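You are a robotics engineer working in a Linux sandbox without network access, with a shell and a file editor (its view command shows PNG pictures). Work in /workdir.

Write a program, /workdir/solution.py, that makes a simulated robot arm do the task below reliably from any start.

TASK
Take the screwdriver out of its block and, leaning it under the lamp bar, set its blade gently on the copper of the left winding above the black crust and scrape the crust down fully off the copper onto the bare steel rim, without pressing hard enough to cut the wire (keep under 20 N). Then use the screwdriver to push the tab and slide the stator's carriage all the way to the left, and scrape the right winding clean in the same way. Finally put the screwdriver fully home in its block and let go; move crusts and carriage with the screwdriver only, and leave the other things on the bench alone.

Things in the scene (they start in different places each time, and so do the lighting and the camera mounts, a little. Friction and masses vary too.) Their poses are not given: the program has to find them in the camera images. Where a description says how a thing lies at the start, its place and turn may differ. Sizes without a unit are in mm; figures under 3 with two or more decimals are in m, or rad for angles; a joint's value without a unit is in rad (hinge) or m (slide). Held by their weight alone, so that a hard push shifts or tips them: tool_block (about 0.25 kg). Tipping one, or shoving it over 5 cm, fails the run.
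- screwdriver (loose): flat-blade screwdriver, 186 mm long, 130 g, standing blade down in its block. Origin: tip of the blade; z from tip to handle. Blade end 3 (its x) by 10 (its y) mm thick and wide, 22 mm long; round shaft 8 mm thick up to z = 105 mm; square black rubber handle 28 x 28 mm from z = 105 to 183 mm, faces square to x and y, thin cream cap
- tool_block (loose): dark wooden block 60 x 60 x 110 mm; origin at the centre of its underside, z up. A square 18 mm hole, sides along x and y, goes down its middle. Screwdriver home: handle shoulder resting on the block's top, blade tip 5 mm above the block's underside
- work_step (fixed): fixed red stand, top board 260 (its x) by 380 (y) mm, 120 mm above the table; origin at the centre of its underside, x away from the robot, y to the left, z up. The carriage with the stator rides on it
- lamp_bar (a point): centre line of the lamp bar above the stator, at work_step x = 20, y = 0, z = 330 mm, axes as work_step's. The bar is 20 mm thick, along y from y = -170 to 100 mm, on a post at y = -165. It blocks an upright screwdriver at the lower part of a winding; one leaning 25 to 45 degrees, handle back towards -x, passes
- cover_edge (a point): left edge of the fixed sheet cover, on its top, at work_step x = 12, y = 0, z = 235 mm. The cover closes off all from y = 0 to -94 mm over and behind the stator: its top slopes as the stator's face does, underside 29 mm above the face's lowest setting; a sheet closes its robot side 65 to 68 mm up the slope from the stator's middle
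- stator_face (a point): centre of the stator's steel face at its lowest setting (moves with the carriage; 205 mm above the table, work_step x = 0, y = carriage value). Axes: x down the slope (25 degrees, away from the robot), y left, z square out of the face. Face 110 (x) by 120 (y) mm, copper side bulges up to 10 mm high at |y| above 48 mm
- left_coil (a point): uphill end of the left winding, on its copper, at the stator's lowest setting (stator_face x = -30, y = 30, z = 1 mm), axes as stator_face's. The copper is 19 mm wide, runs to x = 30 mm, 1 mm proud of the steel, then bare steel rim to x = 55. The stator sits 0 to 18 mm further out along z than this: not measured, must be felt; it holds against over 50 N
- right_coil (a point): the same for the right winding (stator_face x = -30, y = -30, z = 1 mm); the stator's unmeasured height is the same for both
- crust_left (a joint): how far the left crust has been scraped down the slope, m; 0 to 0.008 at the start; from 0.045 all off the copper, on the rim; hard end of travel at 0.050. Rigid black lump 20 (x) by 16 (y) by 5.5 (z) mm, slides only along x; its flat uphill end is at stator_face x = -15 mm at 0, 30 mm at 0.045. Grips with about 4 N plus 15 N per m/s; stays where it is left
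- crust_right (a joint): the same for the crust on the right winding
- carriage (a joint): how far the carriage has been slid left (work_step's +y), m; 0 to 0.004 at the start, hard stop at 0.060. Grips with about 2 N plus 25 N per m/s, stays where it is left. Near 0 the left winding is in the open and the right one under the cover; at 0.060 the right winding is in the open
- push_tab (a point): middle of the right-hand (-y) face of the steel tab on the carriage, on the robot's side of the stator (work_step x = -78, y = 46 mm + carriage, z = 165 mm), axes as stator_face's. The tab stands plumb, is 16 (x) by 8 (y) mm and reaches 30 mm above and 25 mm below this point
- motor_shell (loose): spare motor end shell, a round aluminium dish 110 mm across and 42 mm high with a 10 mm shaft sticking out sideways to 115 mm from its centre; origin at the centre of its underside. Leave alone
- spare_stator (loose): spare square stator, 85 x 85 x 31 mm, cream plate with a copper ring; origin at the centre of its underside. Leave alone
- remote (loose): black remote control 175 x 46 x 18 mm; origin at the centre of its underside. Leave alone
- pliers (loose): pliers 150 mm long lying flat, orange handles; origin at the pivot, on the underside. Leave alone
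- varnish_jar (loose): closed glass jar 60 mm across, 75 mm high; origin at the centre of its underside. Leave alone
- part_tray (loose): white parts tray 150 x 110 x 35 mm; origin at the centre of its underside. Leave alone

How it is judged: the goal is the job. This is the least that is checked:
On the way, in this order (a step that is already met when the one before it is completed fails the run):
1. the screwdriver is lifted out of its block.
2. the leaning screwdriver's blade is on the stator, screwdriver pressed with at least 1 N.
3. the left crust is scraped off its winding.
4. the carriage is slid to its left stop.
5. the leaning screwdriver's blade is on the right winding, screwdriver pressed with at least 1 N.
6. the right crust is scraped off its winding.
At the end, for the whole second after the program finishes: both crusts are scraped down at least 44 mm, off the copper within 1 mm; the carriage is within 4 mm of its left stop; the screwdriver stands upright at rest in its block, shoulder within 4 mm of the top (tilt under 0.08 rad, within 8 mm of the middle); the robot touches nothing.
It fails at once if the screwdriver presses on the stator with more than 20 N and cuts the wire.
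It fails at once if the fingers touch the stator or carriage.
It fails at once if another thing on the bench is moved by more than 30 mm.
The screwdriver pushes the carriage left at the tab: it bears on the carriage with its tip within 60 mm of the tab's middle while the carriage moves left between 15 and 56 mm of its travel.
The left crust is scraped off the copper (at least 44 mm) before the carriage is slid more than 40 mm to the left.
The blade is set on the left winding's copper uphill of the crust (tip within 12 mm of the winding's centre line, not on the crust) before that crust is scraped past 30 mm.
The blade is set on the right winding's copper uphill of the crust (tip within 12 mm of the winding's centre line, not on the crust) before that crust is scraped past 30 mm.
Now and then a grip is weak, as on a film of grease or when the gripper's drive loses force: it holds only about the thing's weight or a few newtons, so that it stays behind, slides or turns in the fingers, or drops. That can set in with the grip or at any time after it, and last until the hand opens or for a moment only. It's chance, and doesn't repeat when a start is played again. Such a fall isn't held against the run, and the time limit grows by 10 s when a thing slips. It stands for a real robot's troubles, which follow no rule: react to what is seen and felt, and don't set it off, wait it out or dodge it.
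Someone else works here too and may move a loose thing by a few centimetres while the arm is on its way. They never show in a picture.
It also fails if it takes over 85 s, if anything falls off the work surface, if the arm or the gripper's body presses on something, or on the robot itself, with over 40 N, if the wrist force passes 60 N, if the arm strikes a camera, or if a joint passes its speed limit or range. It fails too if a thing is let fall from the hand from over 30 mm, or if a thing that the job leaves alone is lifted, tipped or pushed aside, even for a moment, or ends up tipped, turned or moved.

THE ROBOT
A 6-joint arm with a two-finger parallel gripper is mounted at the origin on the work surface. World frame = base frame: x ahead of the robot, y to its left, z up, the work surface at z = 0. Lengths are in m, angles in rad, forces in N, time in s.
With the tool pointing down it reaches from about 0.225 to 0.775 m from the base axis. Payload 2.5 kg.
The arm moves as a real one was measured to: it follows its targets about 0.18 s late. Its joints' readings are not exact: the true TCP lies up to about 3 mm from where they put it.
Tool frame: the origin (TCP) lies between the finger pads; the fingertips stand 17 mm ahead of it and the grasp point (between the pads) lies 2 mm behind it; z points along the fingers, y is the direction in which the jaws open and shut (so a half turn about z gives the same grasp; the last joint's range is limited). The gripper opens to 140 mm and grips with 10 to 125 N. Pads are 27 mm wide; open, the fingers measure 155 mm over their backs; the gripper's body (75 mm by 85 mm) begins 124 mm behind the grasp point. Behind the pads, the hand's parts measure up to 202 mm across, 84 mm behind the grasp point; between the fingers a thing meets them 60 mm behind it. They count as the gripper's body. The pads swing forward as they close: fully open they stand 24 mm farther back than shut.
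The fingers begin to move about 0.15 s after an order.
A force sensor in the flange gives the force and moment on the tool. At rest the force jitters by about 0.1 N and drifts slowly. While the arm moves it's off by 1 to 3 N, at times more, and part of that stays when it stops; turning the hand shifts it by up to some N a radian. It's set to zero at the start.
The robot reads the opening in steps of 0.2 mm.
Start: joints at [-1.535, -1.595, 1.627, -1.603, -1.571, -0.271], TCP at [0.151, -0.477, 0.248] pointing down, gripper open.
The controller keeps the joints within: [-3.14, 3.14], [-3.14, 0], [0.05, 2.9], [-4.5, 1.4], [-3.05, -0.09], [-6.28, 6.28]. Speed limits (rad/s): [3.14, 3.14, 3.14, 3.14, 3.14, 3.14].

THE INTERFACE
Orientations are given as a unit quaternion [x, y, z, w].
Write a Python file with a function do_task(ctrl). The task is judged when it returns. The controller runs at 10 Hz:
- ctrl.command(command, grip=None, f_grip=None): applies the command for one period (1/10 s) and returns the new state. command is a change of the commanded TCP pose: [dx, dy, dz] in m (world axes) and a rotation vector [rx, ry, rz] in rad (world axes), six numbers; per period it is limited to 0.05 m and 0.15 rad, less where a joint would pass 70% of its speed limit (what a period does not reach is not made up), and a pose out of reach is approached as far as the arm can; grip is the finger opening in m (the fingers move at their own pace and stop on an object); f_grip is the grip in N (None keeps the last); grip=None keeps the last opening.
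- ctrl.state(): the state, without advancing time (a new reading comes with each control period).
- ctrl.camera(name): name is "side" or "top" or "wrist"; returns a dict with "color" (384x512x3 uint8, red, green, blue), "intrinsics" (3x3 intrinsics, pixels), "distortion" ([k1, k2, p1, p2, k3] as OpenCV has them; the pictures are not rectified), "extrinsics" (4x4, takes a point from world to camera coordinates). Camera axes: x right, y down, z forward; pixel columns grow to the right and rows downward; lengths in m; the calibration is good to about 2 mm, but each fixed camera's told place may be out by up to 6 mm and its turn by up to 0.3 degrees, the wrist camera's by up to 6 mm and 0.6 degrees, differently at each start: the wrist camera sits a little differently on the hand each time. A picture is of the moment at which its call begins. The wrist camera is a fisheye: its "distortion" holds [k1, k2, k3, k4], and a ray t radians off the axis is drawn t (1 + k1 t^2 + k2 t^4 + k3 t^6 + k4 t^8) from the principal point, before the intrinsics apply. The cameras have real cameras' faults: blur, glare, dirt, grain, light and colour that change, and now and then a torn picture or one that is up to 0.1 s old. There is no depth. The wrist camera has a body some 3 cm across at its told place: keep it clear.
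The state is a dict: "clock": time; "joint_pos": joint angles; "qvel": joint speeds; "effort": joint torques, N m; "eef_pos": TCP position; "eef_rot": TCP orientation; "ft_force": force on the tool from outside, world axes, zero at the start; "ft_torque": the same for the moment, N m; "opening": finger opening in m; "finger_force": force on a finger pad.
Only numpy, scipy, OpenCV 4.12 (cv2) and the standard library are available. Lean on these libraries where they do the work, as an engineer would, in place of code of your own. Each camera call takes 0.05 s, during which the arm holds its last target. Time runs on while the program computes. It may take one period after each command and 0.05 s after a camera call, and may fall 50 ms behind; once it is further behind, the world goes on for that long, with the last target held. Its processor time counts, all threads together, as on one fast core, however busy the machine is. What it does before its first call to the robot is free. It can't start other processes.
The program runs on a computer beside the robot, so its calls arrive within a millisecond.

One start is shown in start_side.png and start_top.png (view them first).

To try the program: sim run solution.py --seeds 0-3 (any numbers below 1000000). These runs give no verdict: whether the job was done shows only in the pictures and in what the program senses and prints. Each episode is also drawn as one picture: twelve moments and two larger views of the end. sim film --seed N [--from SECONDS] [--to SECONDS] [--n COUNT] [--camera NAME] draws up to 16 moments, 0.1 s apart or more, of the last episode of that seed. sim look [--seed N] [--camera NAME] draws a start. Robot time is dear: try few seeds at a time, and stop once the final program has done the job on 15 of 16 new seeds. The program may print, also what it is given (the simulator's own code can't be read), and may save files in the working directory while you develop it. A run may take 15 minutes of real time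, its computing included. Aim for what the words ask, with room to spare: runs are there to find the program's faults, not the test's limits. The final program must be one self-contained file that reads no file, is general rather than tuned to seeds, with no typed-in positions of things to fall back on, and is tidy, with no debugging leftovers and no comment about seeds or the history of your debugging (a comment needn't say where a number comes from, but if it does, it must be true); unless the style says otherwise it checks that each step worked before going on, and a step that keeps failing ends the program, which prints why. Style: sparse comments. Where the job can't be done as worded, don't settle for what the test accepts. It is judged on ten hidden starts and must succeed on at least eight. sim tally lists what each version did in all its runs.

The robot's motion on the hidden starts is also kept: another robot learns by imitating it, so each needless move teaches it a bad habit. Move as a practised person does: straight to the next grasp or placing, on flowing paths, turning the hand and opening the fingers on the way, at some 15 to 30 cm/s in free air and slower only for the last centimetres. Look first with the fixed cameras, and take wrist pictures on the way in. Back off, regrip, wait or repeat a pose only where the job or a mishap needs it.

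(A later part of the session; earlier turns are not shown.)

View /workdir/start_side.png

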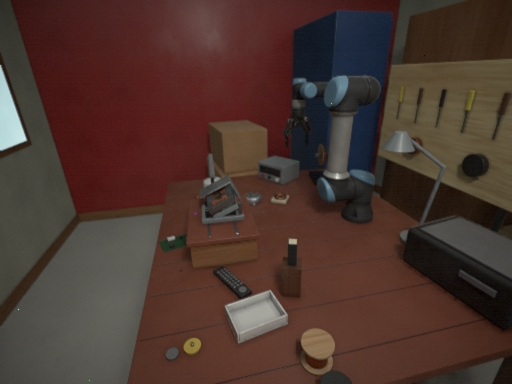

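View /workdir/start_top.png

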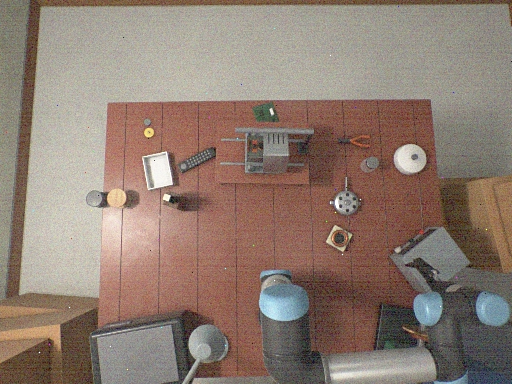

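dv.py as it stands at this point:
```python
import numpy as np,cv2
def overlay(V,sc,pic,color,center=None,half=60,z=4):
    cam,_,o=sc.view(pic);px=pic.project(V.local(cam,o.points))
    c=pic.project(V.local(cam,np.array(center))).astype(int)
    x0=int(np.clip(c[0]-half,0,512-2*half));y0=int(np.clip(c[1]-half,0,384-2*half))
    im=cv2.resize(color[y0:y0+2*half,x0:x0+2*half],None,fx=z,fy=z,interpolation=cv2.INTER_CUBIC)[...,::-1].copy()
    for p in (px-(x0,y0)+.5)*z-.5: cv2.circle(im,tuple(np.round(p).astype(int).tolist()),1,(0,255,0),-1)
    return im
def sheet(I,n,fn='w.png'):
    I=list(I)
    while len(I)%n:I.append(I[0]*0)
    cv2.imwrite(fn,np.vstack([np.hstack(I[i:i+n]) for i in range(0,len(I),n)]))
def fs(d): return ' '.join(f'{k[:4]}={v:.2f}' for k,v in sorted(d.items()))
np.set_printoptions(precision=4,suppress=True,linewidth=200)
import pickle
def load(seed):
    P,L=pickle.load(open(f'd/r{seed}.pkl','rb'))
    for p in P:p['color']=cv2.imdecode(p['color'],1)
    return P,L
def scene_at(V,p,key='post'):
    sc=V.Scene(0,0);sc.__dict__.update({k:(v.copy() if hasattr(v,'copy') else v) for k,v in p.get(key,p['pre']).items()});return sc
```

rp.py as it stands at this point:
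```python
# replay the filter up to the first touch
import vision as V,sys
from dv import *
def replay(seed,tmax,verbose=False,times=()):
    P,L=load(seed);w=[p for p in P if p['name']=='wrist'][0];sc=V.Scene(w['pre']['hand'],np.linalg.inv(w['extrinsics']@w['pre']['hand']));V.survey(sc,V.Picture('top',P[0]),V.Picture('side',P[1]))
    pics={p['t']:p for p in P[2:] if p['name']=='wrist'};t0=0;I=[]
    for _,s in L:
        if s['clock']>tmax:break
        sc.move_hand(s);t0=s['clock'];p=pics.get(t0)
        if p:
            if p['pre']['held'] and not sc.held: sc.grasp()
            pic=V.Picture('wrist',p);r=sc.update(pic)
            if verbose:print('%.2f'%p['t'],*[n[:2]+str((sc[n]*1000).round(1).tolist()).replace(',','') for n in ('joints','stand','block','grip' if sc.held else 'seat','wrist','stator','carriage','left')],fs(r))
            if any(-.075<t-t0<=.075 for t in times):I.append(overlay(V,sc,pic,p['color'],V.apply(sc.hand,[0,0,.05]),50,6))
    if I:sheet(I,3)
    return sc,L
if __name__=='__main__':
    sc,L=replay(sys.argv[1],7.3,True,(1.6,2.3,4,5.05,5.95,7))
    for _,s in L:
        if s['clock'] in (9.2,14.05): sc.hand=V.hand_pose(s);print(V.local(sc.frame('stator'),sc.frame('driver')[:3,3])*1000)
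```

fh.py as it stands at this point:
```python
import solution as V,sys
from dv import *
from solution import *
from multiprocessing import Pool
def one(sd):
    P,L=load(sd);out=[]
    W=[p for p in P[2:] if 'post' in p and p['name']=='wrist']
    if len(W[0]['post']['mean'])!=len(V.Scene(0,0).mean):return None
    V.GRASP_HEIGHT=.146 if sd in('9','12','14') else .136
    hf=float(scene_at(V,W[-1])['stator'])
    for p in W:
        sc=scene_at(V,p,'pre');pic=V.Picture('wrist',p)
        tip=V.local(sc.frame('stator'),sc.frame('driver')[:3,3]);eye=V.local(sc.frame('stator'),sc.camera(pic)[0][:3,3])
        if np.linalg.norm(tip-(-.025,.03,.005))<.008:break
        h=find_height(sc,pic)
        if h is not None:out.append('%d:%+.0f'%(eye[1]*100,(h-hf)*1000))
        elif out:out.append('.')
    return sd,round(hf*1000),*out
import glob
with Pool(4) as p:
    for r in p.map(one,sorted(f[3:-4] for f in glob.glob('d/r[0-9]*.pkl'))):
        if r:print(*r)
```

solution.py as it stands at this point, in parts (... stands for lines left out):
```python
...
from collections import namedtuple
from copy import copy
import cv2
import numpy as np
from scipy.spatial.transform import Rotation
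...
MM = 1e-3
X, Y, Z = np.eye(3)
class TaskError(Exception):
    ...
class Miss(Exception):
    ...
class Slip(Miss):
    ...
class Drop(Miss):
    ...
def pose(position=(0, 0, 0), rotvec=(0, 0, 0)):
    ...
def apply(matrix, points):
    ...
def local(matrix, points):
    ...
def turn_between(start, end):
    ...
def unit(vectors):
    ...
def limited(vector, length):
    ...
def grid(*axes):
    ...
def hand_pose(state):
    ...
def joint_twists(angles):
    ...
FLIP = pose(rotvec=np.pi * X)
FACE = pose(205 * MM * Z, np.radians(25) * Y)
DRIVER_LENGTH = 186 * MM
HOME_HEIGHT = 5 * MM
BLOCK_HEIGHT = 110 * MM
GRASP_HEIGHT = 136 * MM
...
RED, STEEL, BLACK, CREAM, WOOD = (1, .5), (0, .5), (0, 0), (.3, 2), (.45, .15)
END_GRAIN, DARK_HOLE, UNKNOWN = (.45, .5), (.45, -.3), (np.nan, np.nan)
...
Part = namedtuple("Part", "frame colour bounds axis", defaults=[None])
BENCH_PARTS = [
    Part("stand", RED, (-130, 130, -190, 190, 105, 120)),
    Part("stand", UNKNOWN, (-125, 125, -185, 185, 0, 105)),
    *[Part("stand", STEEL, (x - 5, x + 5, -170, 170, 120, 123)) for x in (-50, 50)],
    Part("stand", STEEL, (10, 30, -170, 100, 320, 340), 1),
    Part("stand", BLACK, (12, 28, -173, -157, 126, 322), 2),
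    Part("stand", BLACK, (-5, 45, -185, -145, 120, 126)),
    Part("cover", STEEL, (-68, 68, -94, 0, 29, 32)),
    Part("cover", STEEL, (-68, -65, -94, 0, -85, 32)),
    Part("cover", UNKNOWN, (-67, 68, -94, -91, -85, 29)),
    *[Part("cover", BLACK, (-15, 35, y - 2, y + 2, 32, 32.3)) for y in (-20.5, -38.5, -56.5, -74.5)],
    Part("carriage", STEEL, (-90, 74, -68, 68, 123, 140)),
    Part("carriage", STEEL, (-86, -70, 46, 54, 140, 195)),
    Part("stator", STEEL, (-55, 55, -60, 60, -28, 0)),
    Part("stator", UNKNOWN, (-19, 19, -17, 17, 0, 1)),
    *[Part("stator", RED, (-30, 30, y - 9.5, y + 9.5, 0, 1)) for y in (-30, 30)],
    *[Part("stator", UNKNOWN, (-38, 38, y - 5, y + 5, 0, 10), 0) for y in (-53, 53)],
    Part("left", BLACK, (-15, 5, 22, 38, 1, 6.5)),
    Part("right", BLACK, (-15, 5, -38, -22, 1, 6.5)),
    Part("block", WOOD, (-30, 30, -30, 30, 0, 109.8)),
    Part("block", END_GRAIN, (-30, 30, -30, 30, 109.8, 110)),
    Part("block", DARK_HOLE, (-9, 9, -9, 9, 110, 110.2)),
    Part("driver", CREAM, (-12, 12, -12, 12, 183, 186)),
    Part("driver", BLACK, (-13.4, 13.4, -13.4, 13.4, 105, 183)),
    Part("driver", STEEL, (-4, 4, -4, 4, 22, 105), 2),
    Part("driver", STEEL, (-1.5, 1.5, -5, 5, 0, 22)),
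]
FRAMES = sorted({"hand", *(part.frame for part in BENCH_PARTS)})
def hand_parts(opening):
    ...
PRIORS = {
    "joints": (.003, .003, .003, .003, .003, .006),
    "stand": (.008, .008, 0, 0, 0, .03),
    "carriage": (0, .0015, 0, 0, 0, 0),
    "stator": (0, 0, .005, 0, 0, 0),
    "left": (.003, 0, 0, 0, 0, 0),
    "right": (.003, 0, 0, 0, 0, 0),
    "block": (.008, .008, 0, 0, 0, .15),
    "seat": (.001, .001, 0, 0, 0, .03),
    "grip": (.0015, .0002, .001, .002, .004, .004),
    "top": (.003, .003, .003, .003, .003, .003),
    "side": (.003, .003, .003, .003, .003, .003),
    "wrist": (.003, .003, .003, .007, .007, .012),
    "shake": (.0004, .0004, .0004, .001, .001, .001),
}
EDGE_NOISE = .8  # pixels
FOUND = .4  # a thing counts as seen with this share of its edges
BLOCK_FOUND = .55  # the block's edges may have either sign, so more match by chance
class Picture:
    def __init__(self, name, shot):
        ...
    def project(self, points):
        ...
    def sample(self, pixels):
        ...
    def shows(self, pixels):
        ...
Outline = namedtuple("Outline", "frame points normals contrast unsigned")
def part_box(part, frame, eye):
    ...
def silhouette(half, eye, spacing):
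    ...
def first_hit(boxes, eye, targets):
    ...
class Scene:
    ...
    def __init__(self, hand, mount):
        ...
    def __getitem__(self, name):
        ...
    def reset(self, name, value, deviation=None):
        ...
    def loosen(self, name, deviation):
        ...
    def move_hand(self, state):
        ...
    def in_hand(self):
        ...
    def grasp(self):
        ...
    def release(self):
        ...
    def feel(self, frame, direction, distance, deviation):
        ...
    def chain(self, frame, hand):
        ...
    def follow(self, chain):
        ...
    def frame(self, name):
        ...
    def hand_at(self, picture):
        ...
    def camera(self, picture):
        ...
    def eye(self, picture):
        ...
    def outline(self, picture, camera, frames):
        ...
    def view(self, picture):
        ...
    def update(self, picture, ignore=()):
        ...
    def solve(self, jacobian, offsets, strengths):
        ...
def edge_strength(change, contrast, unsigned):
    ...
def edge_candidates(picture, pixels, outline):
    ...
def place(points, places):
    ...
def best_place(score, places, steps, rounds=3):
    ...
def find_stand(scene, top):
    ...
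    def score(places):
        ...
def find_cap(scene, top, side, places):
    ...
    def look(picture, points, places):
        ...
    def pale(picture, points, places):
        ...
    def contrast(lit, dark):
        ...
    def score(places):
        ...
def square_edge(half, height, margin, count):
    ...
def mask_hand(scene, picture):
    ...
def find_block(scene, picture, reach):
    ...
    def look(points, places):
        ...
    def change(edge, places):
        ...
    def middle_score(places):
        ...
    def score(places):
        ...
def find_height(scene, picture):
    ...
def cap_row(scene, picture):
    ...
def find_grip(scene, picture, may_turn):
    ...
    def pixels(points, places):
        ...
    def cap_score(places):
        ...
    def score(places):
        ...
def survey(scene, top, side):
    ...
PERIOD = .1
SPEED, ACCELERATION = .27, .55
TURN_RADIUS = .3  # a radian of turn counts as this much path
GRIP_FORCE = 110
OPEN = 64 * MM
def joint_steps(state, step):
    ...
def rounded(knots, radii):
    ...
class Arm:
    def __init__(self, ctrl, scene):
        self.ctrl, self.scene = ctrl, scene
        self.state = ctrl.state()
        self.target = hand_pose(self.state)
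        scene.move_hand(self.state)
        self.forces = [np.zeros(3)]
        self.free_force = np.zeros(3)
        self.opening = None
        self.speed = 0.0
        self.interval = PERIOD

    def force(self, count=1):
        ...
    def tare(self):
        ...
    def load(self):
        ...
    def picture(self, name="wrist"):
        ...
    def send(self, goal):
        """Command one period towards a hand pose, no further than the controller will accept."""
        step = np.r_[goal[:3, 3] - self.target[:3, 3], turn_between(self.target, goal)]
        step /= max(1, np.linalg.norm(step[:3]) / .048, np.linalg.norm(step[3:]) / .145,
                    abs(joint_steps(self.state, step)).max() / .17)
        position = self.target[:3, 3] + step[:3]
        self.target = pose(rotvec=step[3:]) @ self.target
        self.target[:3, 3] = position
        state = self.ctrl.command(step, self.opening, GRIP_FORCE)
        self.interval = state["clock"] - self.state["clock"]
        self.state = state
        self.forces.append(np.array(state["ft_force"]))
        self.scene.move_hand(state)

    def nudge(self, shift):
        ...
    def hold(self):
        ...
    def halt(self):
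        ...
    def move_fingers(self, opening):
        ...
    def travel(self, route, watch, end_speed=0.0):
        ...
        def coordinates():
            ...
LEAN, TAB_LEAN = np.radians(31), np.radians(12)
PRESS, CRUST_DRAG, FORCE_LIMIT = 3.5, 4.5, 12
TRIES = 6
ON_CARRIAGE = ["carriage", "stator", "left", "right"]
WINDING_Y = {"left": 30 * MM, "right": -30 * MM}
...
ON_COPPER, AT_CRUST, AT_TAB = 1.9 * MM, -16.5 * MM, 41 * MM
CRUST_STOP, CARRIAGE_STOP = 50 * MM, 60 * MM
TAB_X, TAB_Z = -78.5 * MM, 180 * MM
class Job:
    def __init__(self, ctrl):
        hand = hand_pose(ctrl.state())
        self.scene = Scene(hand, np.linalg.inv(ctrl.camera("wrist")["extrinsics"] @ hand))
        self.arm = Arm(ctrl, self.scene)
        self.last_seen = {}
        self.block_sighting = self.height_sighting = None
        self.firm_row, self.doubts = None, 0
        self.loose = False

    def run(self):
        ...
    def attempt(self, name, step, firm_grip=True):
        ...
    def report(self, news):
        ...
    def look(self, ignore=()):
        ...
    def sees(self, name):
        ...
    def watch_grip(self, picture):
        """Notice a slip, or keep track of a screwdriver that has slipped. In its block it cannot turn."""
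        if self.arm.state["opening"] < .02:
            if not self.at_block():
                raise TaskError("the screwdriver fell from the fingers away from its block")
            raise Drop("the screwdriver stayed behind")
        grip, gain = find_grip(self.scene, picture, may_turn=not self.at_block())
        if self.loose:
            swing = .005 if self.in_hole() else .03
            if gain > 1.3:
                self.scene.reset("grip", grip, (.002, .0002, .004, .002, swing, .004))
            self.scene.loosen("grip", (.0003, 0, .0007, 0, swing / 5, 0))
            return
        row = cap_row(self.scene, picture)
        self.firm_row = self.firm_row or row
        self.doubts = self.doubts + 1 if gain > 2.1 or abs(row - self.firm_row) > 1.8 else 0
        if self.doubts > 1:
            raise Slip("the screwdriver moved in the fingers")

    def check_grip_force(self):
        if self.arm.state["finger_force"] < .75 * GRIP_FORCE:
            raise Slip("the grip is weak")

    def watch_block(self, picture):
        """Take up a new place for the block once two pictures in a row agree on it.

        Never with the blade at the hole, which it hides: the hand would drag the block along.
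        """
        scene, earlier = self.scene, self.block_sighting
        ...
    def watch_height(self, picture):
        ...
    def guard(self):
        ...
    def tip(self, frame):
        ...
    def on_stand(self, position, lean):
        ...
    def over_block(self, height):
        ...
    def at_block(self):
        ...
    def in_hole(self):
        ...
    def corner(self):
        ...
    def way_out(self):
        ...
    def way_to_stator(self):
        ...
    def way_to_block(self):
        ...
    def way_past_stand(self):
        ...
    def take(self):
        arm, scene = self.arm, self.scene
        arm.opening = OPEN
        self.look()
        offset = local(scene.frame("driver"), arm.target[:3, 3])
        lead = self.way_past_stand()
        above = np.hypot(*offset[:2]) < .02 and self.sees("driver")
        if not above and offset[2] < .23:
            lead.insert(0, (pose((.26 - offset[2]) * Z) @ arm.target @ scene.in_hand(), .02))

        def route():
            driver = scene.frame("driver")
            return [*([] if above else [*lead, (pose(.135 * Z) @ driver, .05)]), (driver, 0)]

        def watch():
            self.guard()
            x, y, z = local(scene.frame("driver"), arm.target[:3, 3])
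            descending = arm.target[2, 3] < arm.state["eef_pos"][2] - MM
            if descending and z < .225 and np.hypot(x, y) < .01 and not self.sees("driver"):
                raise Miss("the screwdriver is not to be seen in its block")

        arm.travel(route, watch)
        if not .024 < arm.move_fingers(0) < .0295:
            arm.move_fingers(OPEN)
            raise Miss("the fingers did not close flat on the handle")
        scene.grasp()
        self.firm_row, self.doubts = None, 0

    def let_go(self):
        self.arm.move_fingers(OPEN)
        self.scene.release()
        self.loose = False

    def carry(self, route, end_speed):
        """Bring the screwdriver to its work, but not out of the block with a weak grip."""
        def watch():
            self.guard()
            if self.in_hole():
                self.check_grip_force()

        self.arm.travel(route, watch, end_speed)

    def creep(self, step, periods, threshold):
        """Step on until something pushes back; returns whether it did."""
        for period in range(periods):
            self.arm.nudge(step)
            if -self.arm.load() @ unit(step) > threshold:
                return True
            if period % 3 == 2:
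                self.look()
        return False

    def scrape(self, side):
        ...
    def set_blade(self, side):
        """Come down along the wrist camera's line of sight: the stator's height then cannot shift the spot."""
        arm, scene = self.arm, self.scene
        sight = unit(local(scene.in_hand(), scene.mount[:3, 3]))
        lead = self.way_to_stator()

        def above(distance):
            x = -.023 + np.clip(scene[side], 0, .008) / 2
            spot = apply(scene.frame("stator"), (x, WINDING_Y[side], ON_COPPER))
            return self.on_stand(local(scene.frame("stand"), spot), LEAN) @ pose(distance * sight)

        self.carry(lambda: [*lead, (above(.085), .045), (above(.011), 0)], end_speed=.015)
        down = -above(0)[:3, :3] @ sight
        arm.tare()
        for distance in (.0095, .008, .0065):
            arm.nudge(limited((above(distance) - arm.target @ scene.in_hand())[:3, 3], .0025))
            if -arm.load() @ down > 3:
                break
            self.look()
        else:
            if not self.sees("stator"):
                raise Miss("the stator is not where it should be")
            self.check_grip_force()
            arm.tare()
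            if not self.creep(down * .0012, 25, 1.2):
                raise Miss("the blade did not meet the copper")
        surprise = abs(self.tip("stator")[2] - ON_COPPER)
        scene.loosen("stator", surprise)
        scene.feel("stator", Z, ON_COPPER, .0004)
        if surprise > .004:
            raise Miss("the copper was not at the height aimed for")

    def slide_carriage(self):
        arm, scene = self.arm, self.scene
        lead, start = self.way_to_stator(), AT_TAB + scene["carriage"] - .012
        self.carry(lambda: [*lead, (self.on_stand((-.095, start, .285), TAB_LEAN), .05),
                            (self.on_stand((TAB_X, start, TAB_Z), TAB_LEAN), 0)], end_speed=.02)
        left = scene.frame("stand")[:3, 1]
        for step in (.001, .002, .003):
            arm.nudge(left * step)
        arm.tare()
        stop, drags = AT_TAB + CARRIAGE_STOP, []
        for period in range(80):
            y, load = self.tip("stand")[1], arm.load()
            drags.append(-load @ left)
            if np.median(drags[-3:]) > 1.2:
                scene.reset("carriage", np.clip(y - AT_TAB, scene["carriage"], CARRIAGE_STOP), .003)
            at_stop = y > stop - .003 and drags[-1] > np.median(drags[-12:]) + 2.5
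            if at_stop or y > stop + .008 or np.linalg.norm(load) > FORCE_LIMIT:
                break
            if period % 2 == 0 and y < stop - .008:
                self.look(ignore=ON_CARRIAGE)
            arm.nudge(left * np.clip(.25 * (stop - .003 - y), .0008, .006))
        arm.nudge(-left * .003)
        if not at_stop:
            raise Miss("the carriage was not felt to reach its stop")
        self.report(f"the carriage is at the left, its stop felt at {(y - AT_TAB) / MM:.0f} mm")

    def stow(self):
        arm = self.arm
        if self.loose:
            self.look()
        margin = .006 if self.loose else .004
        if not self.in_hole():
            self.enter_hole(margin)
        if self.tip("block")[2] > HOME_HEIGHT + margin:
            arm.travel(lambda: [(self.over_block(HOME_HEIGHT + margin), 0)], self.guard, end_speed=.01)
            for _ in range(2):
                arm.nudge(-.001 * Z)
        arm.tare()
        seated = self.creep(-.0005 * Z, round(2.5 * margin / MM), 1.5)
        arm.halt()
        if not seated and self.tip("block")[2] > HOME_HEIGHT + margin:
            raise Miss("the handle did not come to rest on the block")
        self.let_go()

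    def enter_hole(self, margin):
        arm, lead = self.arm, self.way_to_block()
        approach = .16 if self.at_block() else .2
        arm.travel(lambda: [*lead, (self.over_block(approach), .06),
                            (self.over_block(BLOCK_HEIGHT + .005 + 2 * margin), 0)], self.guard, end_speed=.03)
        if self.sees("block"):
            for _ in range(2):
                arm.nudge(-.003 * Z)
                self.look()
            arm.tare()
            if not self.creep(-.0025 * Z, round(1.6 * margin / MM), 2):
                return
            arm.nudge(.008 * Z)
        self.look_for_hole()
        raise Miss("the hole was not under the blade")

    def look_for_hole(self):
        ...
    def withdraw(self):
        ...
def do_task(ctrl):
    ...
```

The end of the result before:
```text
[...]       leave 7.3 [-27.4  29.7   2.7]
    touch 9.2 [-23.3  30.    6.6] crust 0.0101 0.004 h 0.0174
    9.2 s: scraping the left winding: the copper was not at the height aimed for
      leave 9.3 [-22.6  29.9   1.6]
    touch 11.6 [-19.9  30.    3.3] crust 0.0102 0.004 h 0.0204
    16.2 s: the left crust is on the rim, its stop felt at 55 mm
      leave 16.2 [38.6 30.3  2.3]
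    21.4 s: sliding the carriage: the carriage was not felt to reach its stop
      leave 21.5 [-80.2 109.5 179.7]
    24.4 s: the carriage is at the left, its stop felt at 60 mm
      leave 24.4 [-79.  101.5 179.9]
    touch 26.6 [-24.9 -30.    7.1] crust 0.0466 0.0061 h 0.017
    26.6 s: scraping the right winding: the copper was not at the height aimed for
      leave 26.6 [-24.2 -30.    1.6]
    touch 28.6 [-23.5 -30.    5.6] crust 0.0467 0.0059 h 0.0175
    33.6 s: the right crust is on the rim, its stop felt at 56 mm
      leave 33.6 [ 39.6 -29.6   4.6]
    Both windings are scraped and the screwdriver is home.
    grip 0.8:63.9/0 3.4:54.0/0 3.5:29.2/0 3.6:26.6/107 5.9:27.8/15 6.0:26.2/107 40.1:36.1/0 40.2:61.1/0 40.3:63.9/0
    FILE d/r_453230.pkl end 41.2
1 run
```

```bash
cd /workdir && cp d/r305.pkl d/rmo.pkl; cat > mo.py <<'E'
import solution as V,sys
from dv import *
P,L=load(sys.argv[1]);I=[]
for _,s in L:
    if 5.5<s['clock']<6.4:print(s['clock'],s['opening'],s['finger_force'])
for p in P[2:]:
    if 'post' not in p:continue
    sc=scene_at(V,p,'pre');pic=V.Picture('wrist',p)
    if not sc.held or not(p['t']<10 or 16<p['t']<26):continue
    g,gain=V.find_grip(sc,pic,True)
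    print(round(p['t'],2),round(V.cap_row(sc,pic),1),(g[::2]*1000).round(0),round(gain,1),(sc['grip'][::2]*1000).round(1),round(p['shares'].get('driver',0),2))
    if 5.1<p['t']<7.2:I.append(cv2.resize(p['color'][175:235,240:280,::-1],None,fx=7,fy=7,interpolation=cv2.INTER_CUBIC))
sheet(I,7)
E
python3 mo.py mo
```

View /workdir/w.png

```text
5.6 0.026593 107.21209750335674
5.75 0.026593 107.21445388141092
5.9 0.027811 14.910968542098999
6.05 0.026187 107.18846106722594
6.2 0.026187 107.19487535101507
6.35 0.026187 107.21297062750637
3.8 212.0 [-0. -0.  5.] 0.0 [-0.1 -0.5  0. ] 1.0
3.95 211.9 [-0. -0. 10.] 0.0 [ 0.1 -0.4  0.7] 1.0
4.1 211.9 [-0. -0. 13.] 0.0 [ 0.1 -0.4  1.4] 1.0
4.25 211.9 [ 0. -0.  3.] 0.0 [ 0.1 -0.3  2. ] 0.9
4.4 211.9 [-0. -0.  8.] 0.0 [ 0.1 -0.3  2.2] 0.95
4.55 212.1 [-0. -0. 13.] 0.0 [ 0.1 -0.2  2.3] 0.88
4.7 212.1 [-1. -1.  8.] 0.1 [ 0.1 -0.2  2.6] 0.88
4.85 212.1 [-0. -0.  5.] 0.0 [ 0.1 -0.2  2.9] 0.92
5.0 212.1 [-0. -0. 13.] 0.0 [ 0.1 -0.2  3. ] 0.98
5.15 212.1 [ 0. -0.  5.] 0.0 [ 0.1 -0.2  3.4] 0.98
5.3 212.1 [-0. -0.  3.] 0.0 [ 0.1 -0.1  3.6] 0.94
5.45 212.1 [ 2.  9. 10.] 0.1 [ 0.1 -0.1  3.8] 0.98
5.6 212.1 [-0. -0. 13.] 0.0 [ 0.1 -0.2  3.8] 0.96
5.75 212.2 [ 0. -0. 10.] 0.0 [ 0.1 -0.2  3.8] 0.98
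5.9 212.2 [-0. -0. 13.] 0.0 [ 0.1 -0.3  3.7] 0.96
6.05 212.0 [-2. -3. 53.] 1.5 [ 0.1 -0.3  3.9] 0.73
6.2 211.9 [-2. -2. 33.] 0.7 [ 0.  -0.4  3.8] 0.8
6.35 211.8 [-2. -2. 33.] 0.7 [ 0.  -0.5  3.9] 0.72
6.5 212.0 [-2. -2. 48.] 1.0 [-0.  -0.6  3.9] 0.71
6.65 212.0 [-3. -4. 48.] 0.8 [-0.  -0.7  3.9] 0.73
6.8 212.0 [  4.  -0. -65.] 1.1 [-0.  -0.8  3.9] 0.76
6.95 211.9 [  3.  -1. -47.] 0.8 [-0.1 -0.8  4.1] 0.69
7.1 211.9 [  2.  -1. -32.] 0.8 [-0.1 -0.9  4.1] 0.65
7.45 211.9 [  1.  -1. -15.] 0.2 [-0.1 -1.   4.1] 0.74
7.6 211.9 [  1.  -2. -15.] 0.3 [-0.1 -1.1  4.1] 0.72
7.75 211.9 [  2.  -2. -32.] 0.6 [-0.2 -1.3  4.1] 0.74
7.9 212.1 [   7.    2. -107.] 0.4 [-0.2 -1.4  4.1] 0.7
8.05 211.8 [  4.  -2. -75.] 0.4 [-0.3 -1.5  4. ] 0.76
8.2 212.1 [  2.  -2. -47.] 0.4 [-0.3 -1.6  3.8] 0.77
8.35 212.1 [  4.  -0. -57.] 0.3 [-0.4 -1.7  3.7] 0.69
8.5 212.1 [-2. -2. 33.] 0.4 [-0.4 -1.8  3.6] 0.69
8.65 212.1 [-2. -2. 33.] 0.3 [-0.4 -1.8  3.6] 0.71
8.8 212.1 [-1. -2. 18.] 0.2 [-0.4 -1.9  3.7] 0.73
8.95 212.1 [-2. -2. 33.] 0.3 [-0.5 -1.9  3.7] 0.73
9.4 212.1 [-2. -2. 30.] 0.3 [-0.5 -1.9  3.7] 0.69
9.55 211.9 [-1. -2. 18.] 0.1 [-0.5 -1.9  3.9] 0.75
9.7 211.9 [-0. -2.  0.] 0.0 [-0.5 -2.   3.8] 0.78
9.85 212.1 [  4.  -1. -82.] 0.2 [-0.5 -2.   3.7] 0.78
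16.3 212.1 [   6.   -2. -132.] 1.6 [-0.7 -2.4  3.2] 0.64
16.45 212.0 [   6.   -3. -135.] 1.7 [-0.7 -2.4  3.2] 0.57
16.6 212.0 [   8.    3. -145.] 1.5 [-0.7 -2.5  3.1] 0.72
16.75 212.0 [  12.    3. -222.] 1.0 [-0.7 -2.5  3.1] 0.72
16.9 212.0 [-1. -3. 15.] 0.0 [-0.7 -2.5  3. ] 0.74
17.05 212.0 [  14.    7. -232.] 0.2 [-0.7 -2.5  3. ] 0.86
17.2 212.0 [   7.    2. -117.] 0.7 [-0.7 -2.6  2.9] 0.83
17.35 212.0 [-3. -3. 50.] 0.2 [-0.7 -2.7  2.9] 0.9
17.5 212.0 [-3. -4. 43.] 1.6 [-0.7 -2.7  2.7] 0.89
17.65 212.0 [-3. -3. 45.] 1.6 [-0.7 -2.8  2.5] 0.9
17.8 212.0 [-3. -4. 50.] 1.3 [-0.7 -2.9  2.3] 0.95
17.95 212.0 [-4. -3. 65.] 0.8 [-0.8 -2.9  2.3] 0.93
18.3 211.9 [-2. -4. 28.] 0.1 [-0.8 -3.   2.1] 0.95
18.55 211.9 [-4. -3. 58.] 0.4 [-0.8 -3.   2. ] 0.86
18.8 211.9 [-4. -5. 53.] 0.3 [-0.8 -3.   1.8] 0.84
19.05 211.9 [-4. -4. 58.] 0.5 [-0.8 -3.   1.7] 0.81
19.3 211.9 [-4. -4. 58.] 0.6 [-0.8 -3.1  1.6] 0.84
19.55 212.0 [-4. -4. 58.] 0.7 [-0.8 -3.1  1.4] 0.88
21.6 212.0 [-4. -6. 48.] 1.2 [-0.8 -3.1  1.3] 0.84
21.75 212.0 [-4. -6. 48.] 1.2 [-0.8 -3.2  1.4] 0.88
21.9 212.0 [-3. -4. 45.] 1.2 [-0.9 -3.3  1.5] 0.91
22.05 212.0 [-3. -3. 45.] 1.4 [-0.9 -3.4  1.6] 0.88
22.2 212.0 [-3. -4. 45.] 1.5 [-0.9 -3.4  1.5] 0.93
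22.35 212.0 [-3. -5. 43.] 1.7 [-0.9 -3.4  1.3] 0.8
22.5 212.0 [-3. -4. 45.] 1.8 [-0.9 -3.5  1.3] 0.78
22.65 212.0 [-3. -4. 45.] 1.7 [-0.9 -3.5  1.2] 0.78
22.8 212.1 [-3. -4. 45.] 1.5 [-0.9 -3.5  1.1] 0.88
22.95 212.1 [-3. -4. 48.] 1.0 [-0.9 -3.6  1. ] 0.91
23.3 212.1 [-2. -4. 28.] 0.2 [-0.9 -3.6  1. ] 0.91
24.45 212.0 [-4. -5. 50.] 0.5 [-0.9 -3.6  0.8] 0.86
24.6 212.0 [-4. -4. 60.] 0.9 [-0.9 -3.6  0.8] 0.84
24.75 212.0 [-4. -4. 53.] 1.2 [-0.9 -3.6  0.7] 0.86
24.9 212.0 [-3. -4. 45.] 1.3 [-0.9 -3.7  0.6] 0.88
25.05 212.0 [-3. -5. 43.] 0.1 [-0.9 -3.7  0.5] 0.91
25.2 212.1 [   7.    0. -132.] 0.7 [-0.9 -3.7  0.5] 0.93
25.35 212.1 [  1.  -4. -40.] 0.2 [-0.9 -3.7  0.5] 0.81
25.5 212.0 [  4.  -4. -90.] 1.1 [-0.9 -3.7  0.4] 0.75
25.65 212.0 [  0.  -3. -22.] 0.2 [-0.9 -3.7  0.4] 0.7
25.8 212.1 [-1. -4. 10.] 0.1 [-0.9 -3.8  0.4] 0.71
25.95 212.1 [-2. -5. 13.] 0.1 [-0.9 -3.8  0.3] 0.74
```

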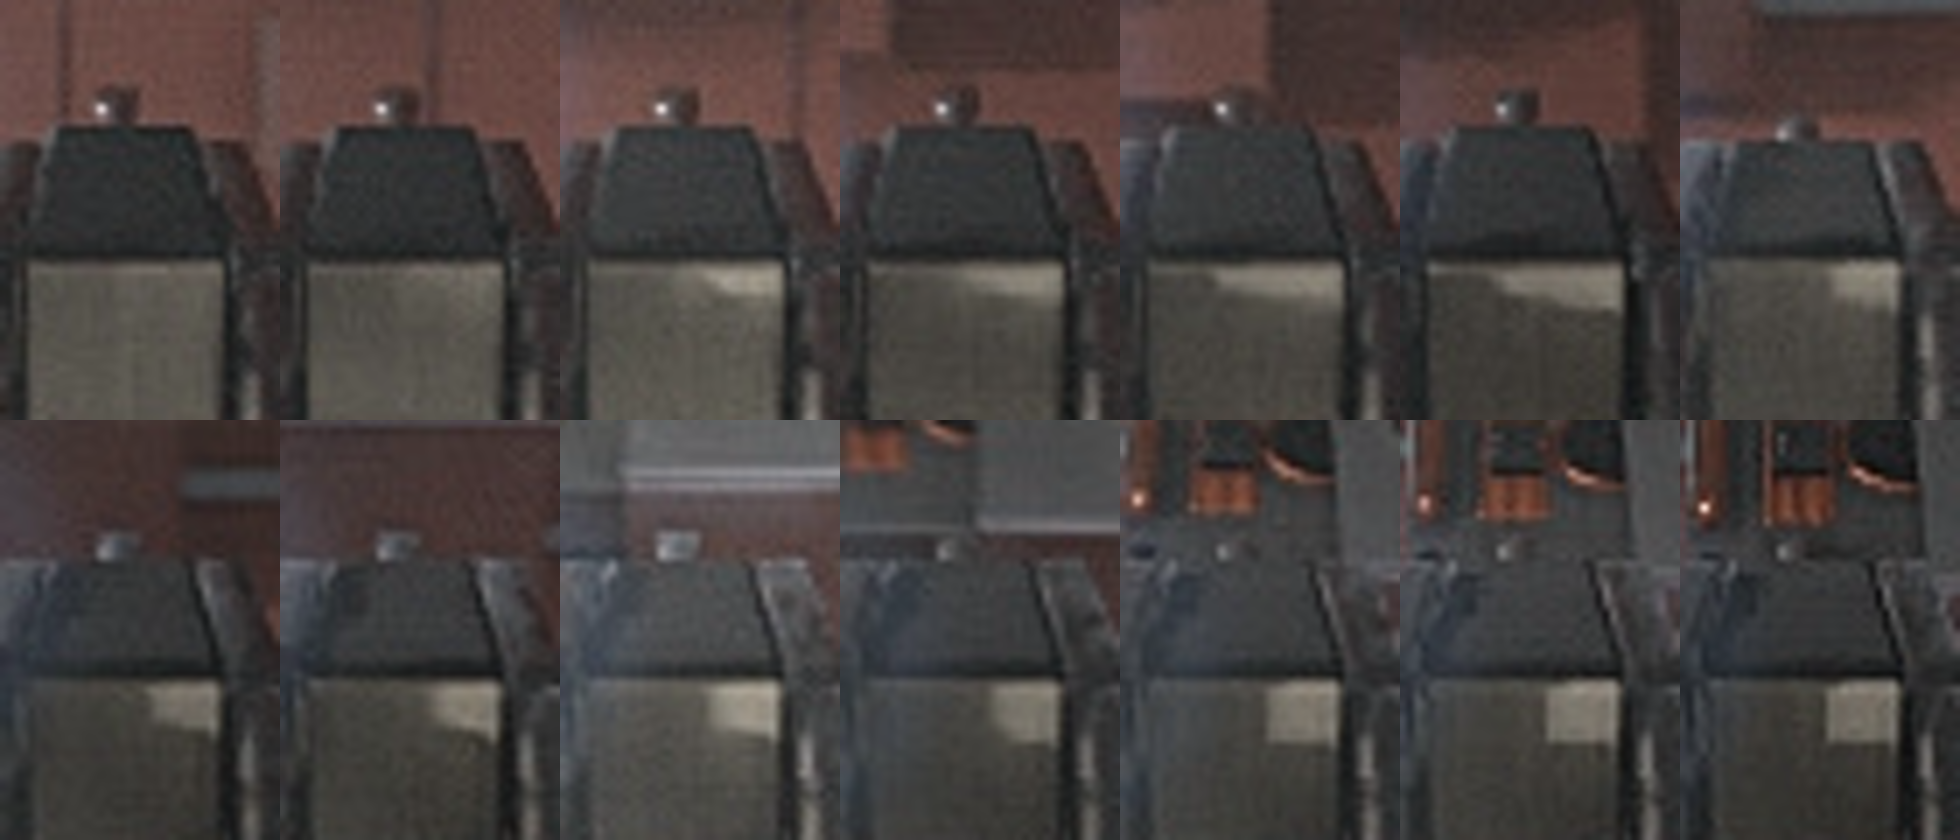

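```bash
cd /workdir && cat > cm.py <<'E'
import solution as V,glob
from solution import *
from dv import *
from multiprocessing import Pool
def edge(picture,centre,direction,half,reach,ch,sign=1):
    d=np.array(direction);s=np.arange(-reach,reach,.1)
    px=centre+np.arange(-half,half+1)[:,None,None]*d[::-1]+s[:,None]*d
    pr=picture.sample(px).mean(0)@ch;g=(pr[:-20]-pr[20:]);w=(g-.6*g.max()).clip(0)+1e-12
    return centre@d+(w@s[10:-10])/w.sum(),g.max()
def marks(sc,pic):
    pts=np.array([(12,0,186),(0,12,186),(0,-12,186),(13.4,0,105),(-12,0,186)])*MM
    px=pic.project(local(sc.camera(pic)[0],apply(sc.hand_at(pic)@sc.in_hand(),pts)))
    f=edge(pic,px[0],(0,-1),8,6,(0,1,0));a,b=sorted(px[1:3],key=lambda p:p[0])
    l=edge(pic,a,(-1,0),8,3.5,(0,1,0));r=edge(pic,b,(1,0),8,3.5,(0,1,0))
    s=[edge(pic,px[3]+(k,0),(0,1),1,6,(1,0,0)) for k in(-6,6)]
    return -f[0],l[0]+r[0],s[0][0],s[1][0],min(s[0][1],s[1][1])
def one(sd):
    P,L=load(sd);W=[p for p in P[2:] if 'post' in p and p['name']=='wrist']
    if len(W[0]['post']['mean'])!=len(V.Scene(0,0).mean):return
    V.GRASP_HEIGHT=.146 if sd in('9','12','14') else .136
    R=[]
    for p in W:
        sc=scene_at(V,p,'pre')
        if sc.held:R.append((p['t'],sc.opening*1000,*marks(sc,Picture('wrist',p))))
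    return sd,np.array(R)
if __name__=='__main__':
  I=[]
  with Pool(4) as p:
    for r in p.map(one,['mo']+sorted(f[3:-4] for f in glob.glob('d/r[0-9]*.pkl') if '305' not in f)):
        if not r:continue
        sd,R=r;im=np.full((200,480,3),255,'u1');D=R-np.median(R[:5],0);ok=R[:,6]>.1
        D[:,4:6]=R[:,4:6]-np.median(R[ok][:8,4:6],0);D[~ok,4:6]=9
        for y in(-1,0,1):cv2.line(im,(0,100-y*30),(480,100-y*30),(200,200,200))
        for k,c in((1,(0,0,0)),(2,(255,0,0)),(3,(0,160,0)),(4,(0,0,255)),(5,(0,140,255))):
            for t,v in zip(R[:,0],D[:,k]):cv2.circle(im,(int(t*15),int(100-v*30)),1,c,-1)
        cv2.putText(im,sd,(3,16),0,.6,0,2);I.append(im)
  sheet(I,4)
E
python3 cm.py
```

View /workdir/w.png

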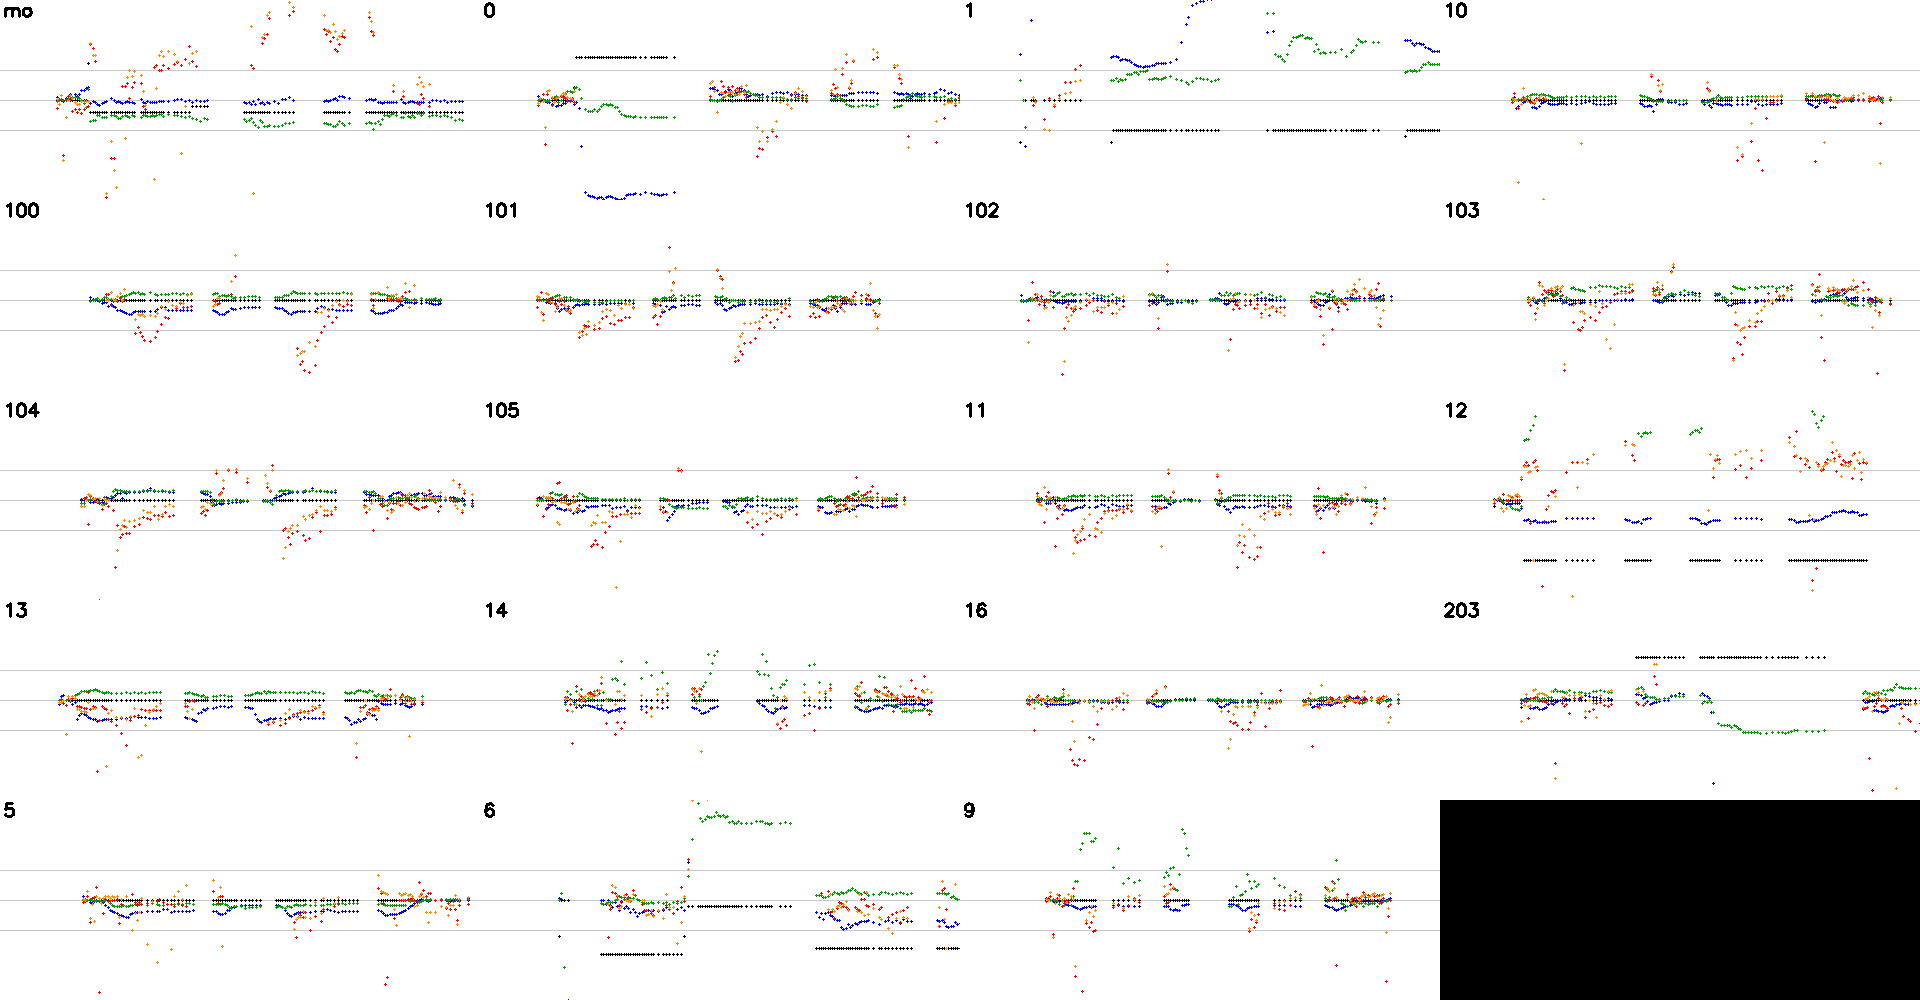

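```bash
cd /workdir && python3 - <<'E'
s=open('control.py').read()
def rep(a,b):
    global s
    assert s.count(a)==1,a
    s=s.replace(a,b)
rep('''        self.opening = None
''','''        self.opening = None
        self.weakest_grip = 0.0
''')
rep('''        self.scene.move_hand(state)
''','''        self.weakest_grip = min(self.weakest_grip, state["finger_force"])
        self.scene.move_hand(state)
''')
rep('''        self.firm_row, self.doubts = None, 0
        self.loose = False''','''        self.firm_row, self.firm_opening, self.doubts = None, None, 0
        self.loose = False''')
rep('''        scene.grasp()
        self.firm_row, self.doubts = None, 0
''','''        scene.grasp()
        arm.weakest_grip = GRIP_FORCE
        self.firm_row, self.firm_opening, self.doubts = None, None, 0
''')
rep('''        if self.arm.state["opening"] < .02:''','''        opening = self.arm.state["opening"]
        if opening < .02:''')
rep('''        row = cap_row(self.scene, picture)
        self.firm_row = self.firm_row or row
        self.doubts = self.doubts + 1 if gain > 2.1 or abs(row - self.firm_row) > 1.8 else 0
''','''        if self.arm.weakest_grip < .75 * GRIP_FORCE:
            raise Slip("the grip went weak")
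        row = cap_row(self.scene, picture)
        self.firm_row, self.firm_opening = self.firm_row or row, self.firm_opening or opening
        moved = gain > 2.1 or abs(row - self.firm_row) > 1.8 or abs(opening - self.firm_opening) > .0003
        self.doubts = self.doubts + 1 if moved else 0
''')
rep('''    def check_grip_force(self):
        if self.arm.state["finger_force"] < .75 * GRIP_FORCE:
            raise Slip("the grip is weak")

''','')
rep("            self.check_grip_force()\n            arm.tare()","            arm.tare()")
a=s.index("    def carry(");b=s.index("    def creep(");s=s[:a]+s[b:]
rep("self.carry(lambda: [*lead, (above(.085), .045), (above(.011), 0)], end_speed","arm.travel(lambda: [*lead, (above(.085), .045), (above(.011), 0)], self.guard, end_speed")
rep("self.carry(lambda","arm.travel(lambda")
rep("TAB_LEAN), 0)], end_speed=.02)","TAB_LEAN), 0)], self.guard, end_speed=.02)")
open('control.py','w').write(s)
E
cat vision.py control.py > solution.py; python3 -m pyflakes solution.py; cat inj_t.py; grep -h "grip [0-9]" all.txt | awk 'NF>9' | tail -40 | cut -c1-230
cat > rp.py <<'E'
import solution as V,types
from dv import *
P,L=load('mo');W=[p for p in P[2:] if 'post' in p and p['t']>5.85];pics={p['t']:p for p in W}
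j=V.Job.__new__(V.Job);sc=j.scene=scene_at(V,W[0],'pre');sc.reset('stator',.016,.001);sc.reset('left',.0015);j.arm=types.SimpleNamespace();j.loose=True
for _,s in L:
    if s['clock']<5.85:continue
    sc.move_hand(s);j.arm.state=s;p=pics.get(s['clock'])
    if p and p['pre']['held'] and (p['t']<7.2 or p['t']>33.6):
        if p['t']>33.6:
            for n,v in(('carriage',.06),('left',.05),('right',.05)):sc.reset(n,v)
        pic=V.Picture('wrist',p);j.watch_grip(pic);sc.update(pic);print(round(p['t'],1),(sc['grip'][::2]*1000).round(),(sc.in_hand()[:3,3]*1000).round())
E
python3 rp.py
```

```text

T0,DUR,W=@@
_c0=_C.command
def _cmd(s,c,grip=None,f=None):
    t=s.job.arm.state['clock']
    if t>T0 and grip>.03: s.over=True
    on=T0<t<T0+DUR and not getattr(s,'over',False)
    r=_c0(s,c,W if on else grip,10 if on else f)
    return dict(r,finger_force=107) if on else r
_C.command=_cmd
    grip 0.7:63.9/0 3.5:54.0/0 3.6:29.2/1 3.7:26.6/107 9.2:27.0/78 9.3:28.0/5 15.8:28.0/11 16.1:28.0/3 30.1:38.0/0 30.2:62.1/0 30.4:63.9/0
    grip 0.7:63.9/0 3.6:54.0/0 3.8:29.2/0 3.9:26.6/107 4.0:27.0/76 4.2:28.4/0 8.5:38.4/0 8.6:62.5/0 8.7:63.9/0 9.7:54.0/0 9.8:29.2/0 9.9:26.6/107 10.1:27.0/66 10.2:27.4/48 28.6:37.4/0 28.6:61.9/0 28.8:63.9/0 29.3:54.0/0 29.4:29.2/
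    grip 0.7:63.9/0 3.5:54.0/0 3.6:29.2/1 3.7:26.6/107 6.6:27.0/76 6.8:28.0/0 14.5:38.0/0 14.6:62.1/0 14.7:63.9/0
    grip 0.7:63.9/0 3.5:54.0/0 3.6:29.2/1 3.7:26.6/107 6.3:27.0/76 6.5:28.0/2 12.9:38.0/0 13.1:62.1/0 13.2:63.9/0 13.7:54.0/0 13.8:29.2/0 13.9:4.1/0 14.0:0.0/0 14.1:9.9/0 14.2:34.9/0 14.3:59.9/0 14.4:63.9/0
    grip 0.7:63.9/0 3.5:54.0/0 3.6:29.2/1 3.7:26.6/107 6.3:27.0/76 6.5:28.0/2 13.6:38.0/0 13.7:62.1/0 13.8:63.9/0 14.9:54.0/0 15.1:29.2/0 15.2:26.6/107 40.0:36.5/0 40.1:61.3/0 40.2:63.9/0
    grip 0.8:63.9/0 4.9:54.0/0 5.0:29.2/0 5.1:26.6/107 5.6:27.2/60 7.8:37.1/0 8.0:61.7/0 8.1:63.9/0 8.5:54.0/0 8.6:29.2/0 8.7:26.6/107 8.9:27.0/76 9.1:28.2/0 9.8:5.9/0
    grip 0.8:63.9/0 4.9:54.0/0 5.0:29.2/0 5.1:26.6/107 5.3:27.0/76 5.5:28.2/0 6.2:18.3/0 6.2:0.2/0 6.3:9.9/0 6.5:34.9/0 6.5:59.9/0 6.7:63.9/0 7.7:54.0/0 7.8:29.2/0 7.9:26.6/107 13.7:27.0/78 13.8:28.0/2 21.2:38.0/0 21.4:62.1/0 21.5
    grip 0.8:63.9/0 4.9:54.0/0 5.0:29.2/0 5.1:26.6/107 5.3:27.0/76 5.5:28.2/0 6.2:18.3/0 6.2:0.2/0 6.3:9.9/0 6.5:34.9/0 6.5:59.9/0 6.7:63.9/0 7.7:54.0/0 7.8:29.2/0 7.9:26.6/107 13.7:27.0/78 13.8:28.0/2 21.2:38.0/0 21.4:62.1/0 21.5
    grip 0.8:63.9/0 5.0:54.0/0 5.2:29.2/0 5.2:26.6/107 11.7:27.0/77 11.8:28.0/14 15.3:28.0/8 17.2:28.0/13 17.5:28.0/1 27.1:38.0/0 27.2:62.1/0 27.4:63.9/0 28.7:54.0/0 28.8:29.2/0 28.9:26.6/107 41.8:36.5/0 41.9:61.3/0 42.0:63.9/0
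    grip 0.8:63.9/0 3.5:54.0/0 3.6:29.2/0 3.8:26.6/107 11.2:27.0/78 11.3:28.0/10 12.3:28.0/1 22.9:38.0/0 22.9:62.1/0 23.1:63.9/0 24.2:54.0/0 24.4:29.2/0 24.4:26.6/107 43.1:36.5/0 43.2:61.3/0 43.4:63.9/0
    grip 0.8:63.9/0 5.0:54.0/0 5.2:29.2/0 5.2:26.6/107 11.7:27.0/77 11.8:28.0/15 15.3:28.0/9 17.5:28.0/1 26.2:38.0/0 26.4:62.1/0 26.5:63.9/0 27.8:54.0/0 27.9:29.2/0 28.0:26.6/107 40.8:36.5/0 40.9:61.5/0 41.0:63.9/0
    grip 0.8:63.9/0 3.4:54.0/0 3.5:29.2/0 3.6:26.6/107 3.8:27.0/76 4.0:28.2/0 4.7:18.3/0 4.8:0.2/0 5.1:9.9/0 5.2:34.9/0 5.3:59.9/0 5.5:63.9/0 6.5:54.0/0 6.5:29.2/0 6.7:26.6/107 12.7:27.0/78 12.8:28.0/9 13.8:28.0/1 25.1:38.0/0 25.1
    grip 0.8:63.9/0 3.4:54.0/0 3.5:29.2/0 3.6:26.6/107 5.9:27.8/15 6.0:26.2/107 40.1:36.1/0 40.2:61.1/0 40.3:63.9/0
5.9 [ 0. -0.  4.] [ -1.  -0. 136.]
6.0 [-3. -5. 40.] [ -8.  -0. 140.]
6.2 [-3. -5. 38.] [ -8.  -0. 141.]
6.3 [-3. -5. 36.] [ -8.  -0. 141.]
6.5 [-3. -5. 37.] [ -8.  -0. 141.]
6.7 [-3. -5. 37.] [ -8.  -0. 141.]
6.8 [-3. -5. 38.] [ -8.  -0. 141.]
7.0 [-3. -5. 38.] [ -8.  -0. 141.]
7.1 [-3. -5. 34.] [ -7.  -0. 141.]
33.7 [   6.   -5. -131.] [ 23.  -0. 140.]
33.9 [   6.   -6. -139.] [ 25.  -0. 140.]
34.0 [   6.   -5. -145.] [ 26.  -0. 140.]
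34.1 [-3. -6. 40.] [ -9.   0. 142.]
34.3 [-3. -6. 39.] [ -8.   0. 142.]
34.5 [   4.   -3. -100.] [ 18.  -0. 138.]
34.6 [  4.  -3. -92.] [ 17.  -0. 138.]
34.8 [-3. -5. 37.] [ -8.   0. 141.]
34.9 [-3. -5. 36.] [ -8.   0. 141.]
35.0 [-3. -6. 37.] [ -8.  -0. 141.]
35.2 [-3. -5. 37.] [ -8.  -0. 141.]
35.4 [-3. -5. 38.] [ -8.  -0. 141.]
35.5 [-3. -5. 39.] [ -8.  -0. 141.]
35.6 [-3. -5. 40.] [ -8.  -0. 141.]
35.8 [-3. -5. 40.] [ -8.  -0. 141.]
36.0 [-3. -5. 40.] [ -8.  -0. 141.]
36.1 [-3. -5. 39.] [ -8.  -0. 141.]
36.2 [-3. -5. 38.] [ -8.  -0. 141.]
36.4 [-3. -5. 38.] [ -8.  -0. 141.]
36.5 [-3. -5. 38.] [ -8.  -0. 141.]
36.7 [-3. -5. 38.] [ -8.  -0. 141.]
36.9 [-3. -5. 40.] [ -8.  -0. 141.]
37.0 [-3. -5. 40.] [ -8.  -0. 141.]
37.1 [-3. -5. 40.] [ -8.  -0. 141.]
37.5 [-3. -5. 41.] [ -9.  -0. 141.]
37.9 [-3. -5. 41.] [ -9.  -0. 141.]
38.0 [-3. -6. 40.] [ -8.  -0. 141.]
38.1 [-3. -6. 40.] [ -8.  -0. 141.]
38.3 [-3. -5. 39.] [ -8.  -0. 141.]
38.5 [-3. -5. 39.] [ -8.  -0. 141.]
38.6 [-3. -5. 39.] [ -8.  -0. 141.]
38.8 [-3. -5. 38.] [ -8.  -0. 141.]
39.3 [-3. -5. 38.] [ -8.  -0. 141.]
39.6 [-3. -6. 38.] [ -8.  -0. 141.]
```

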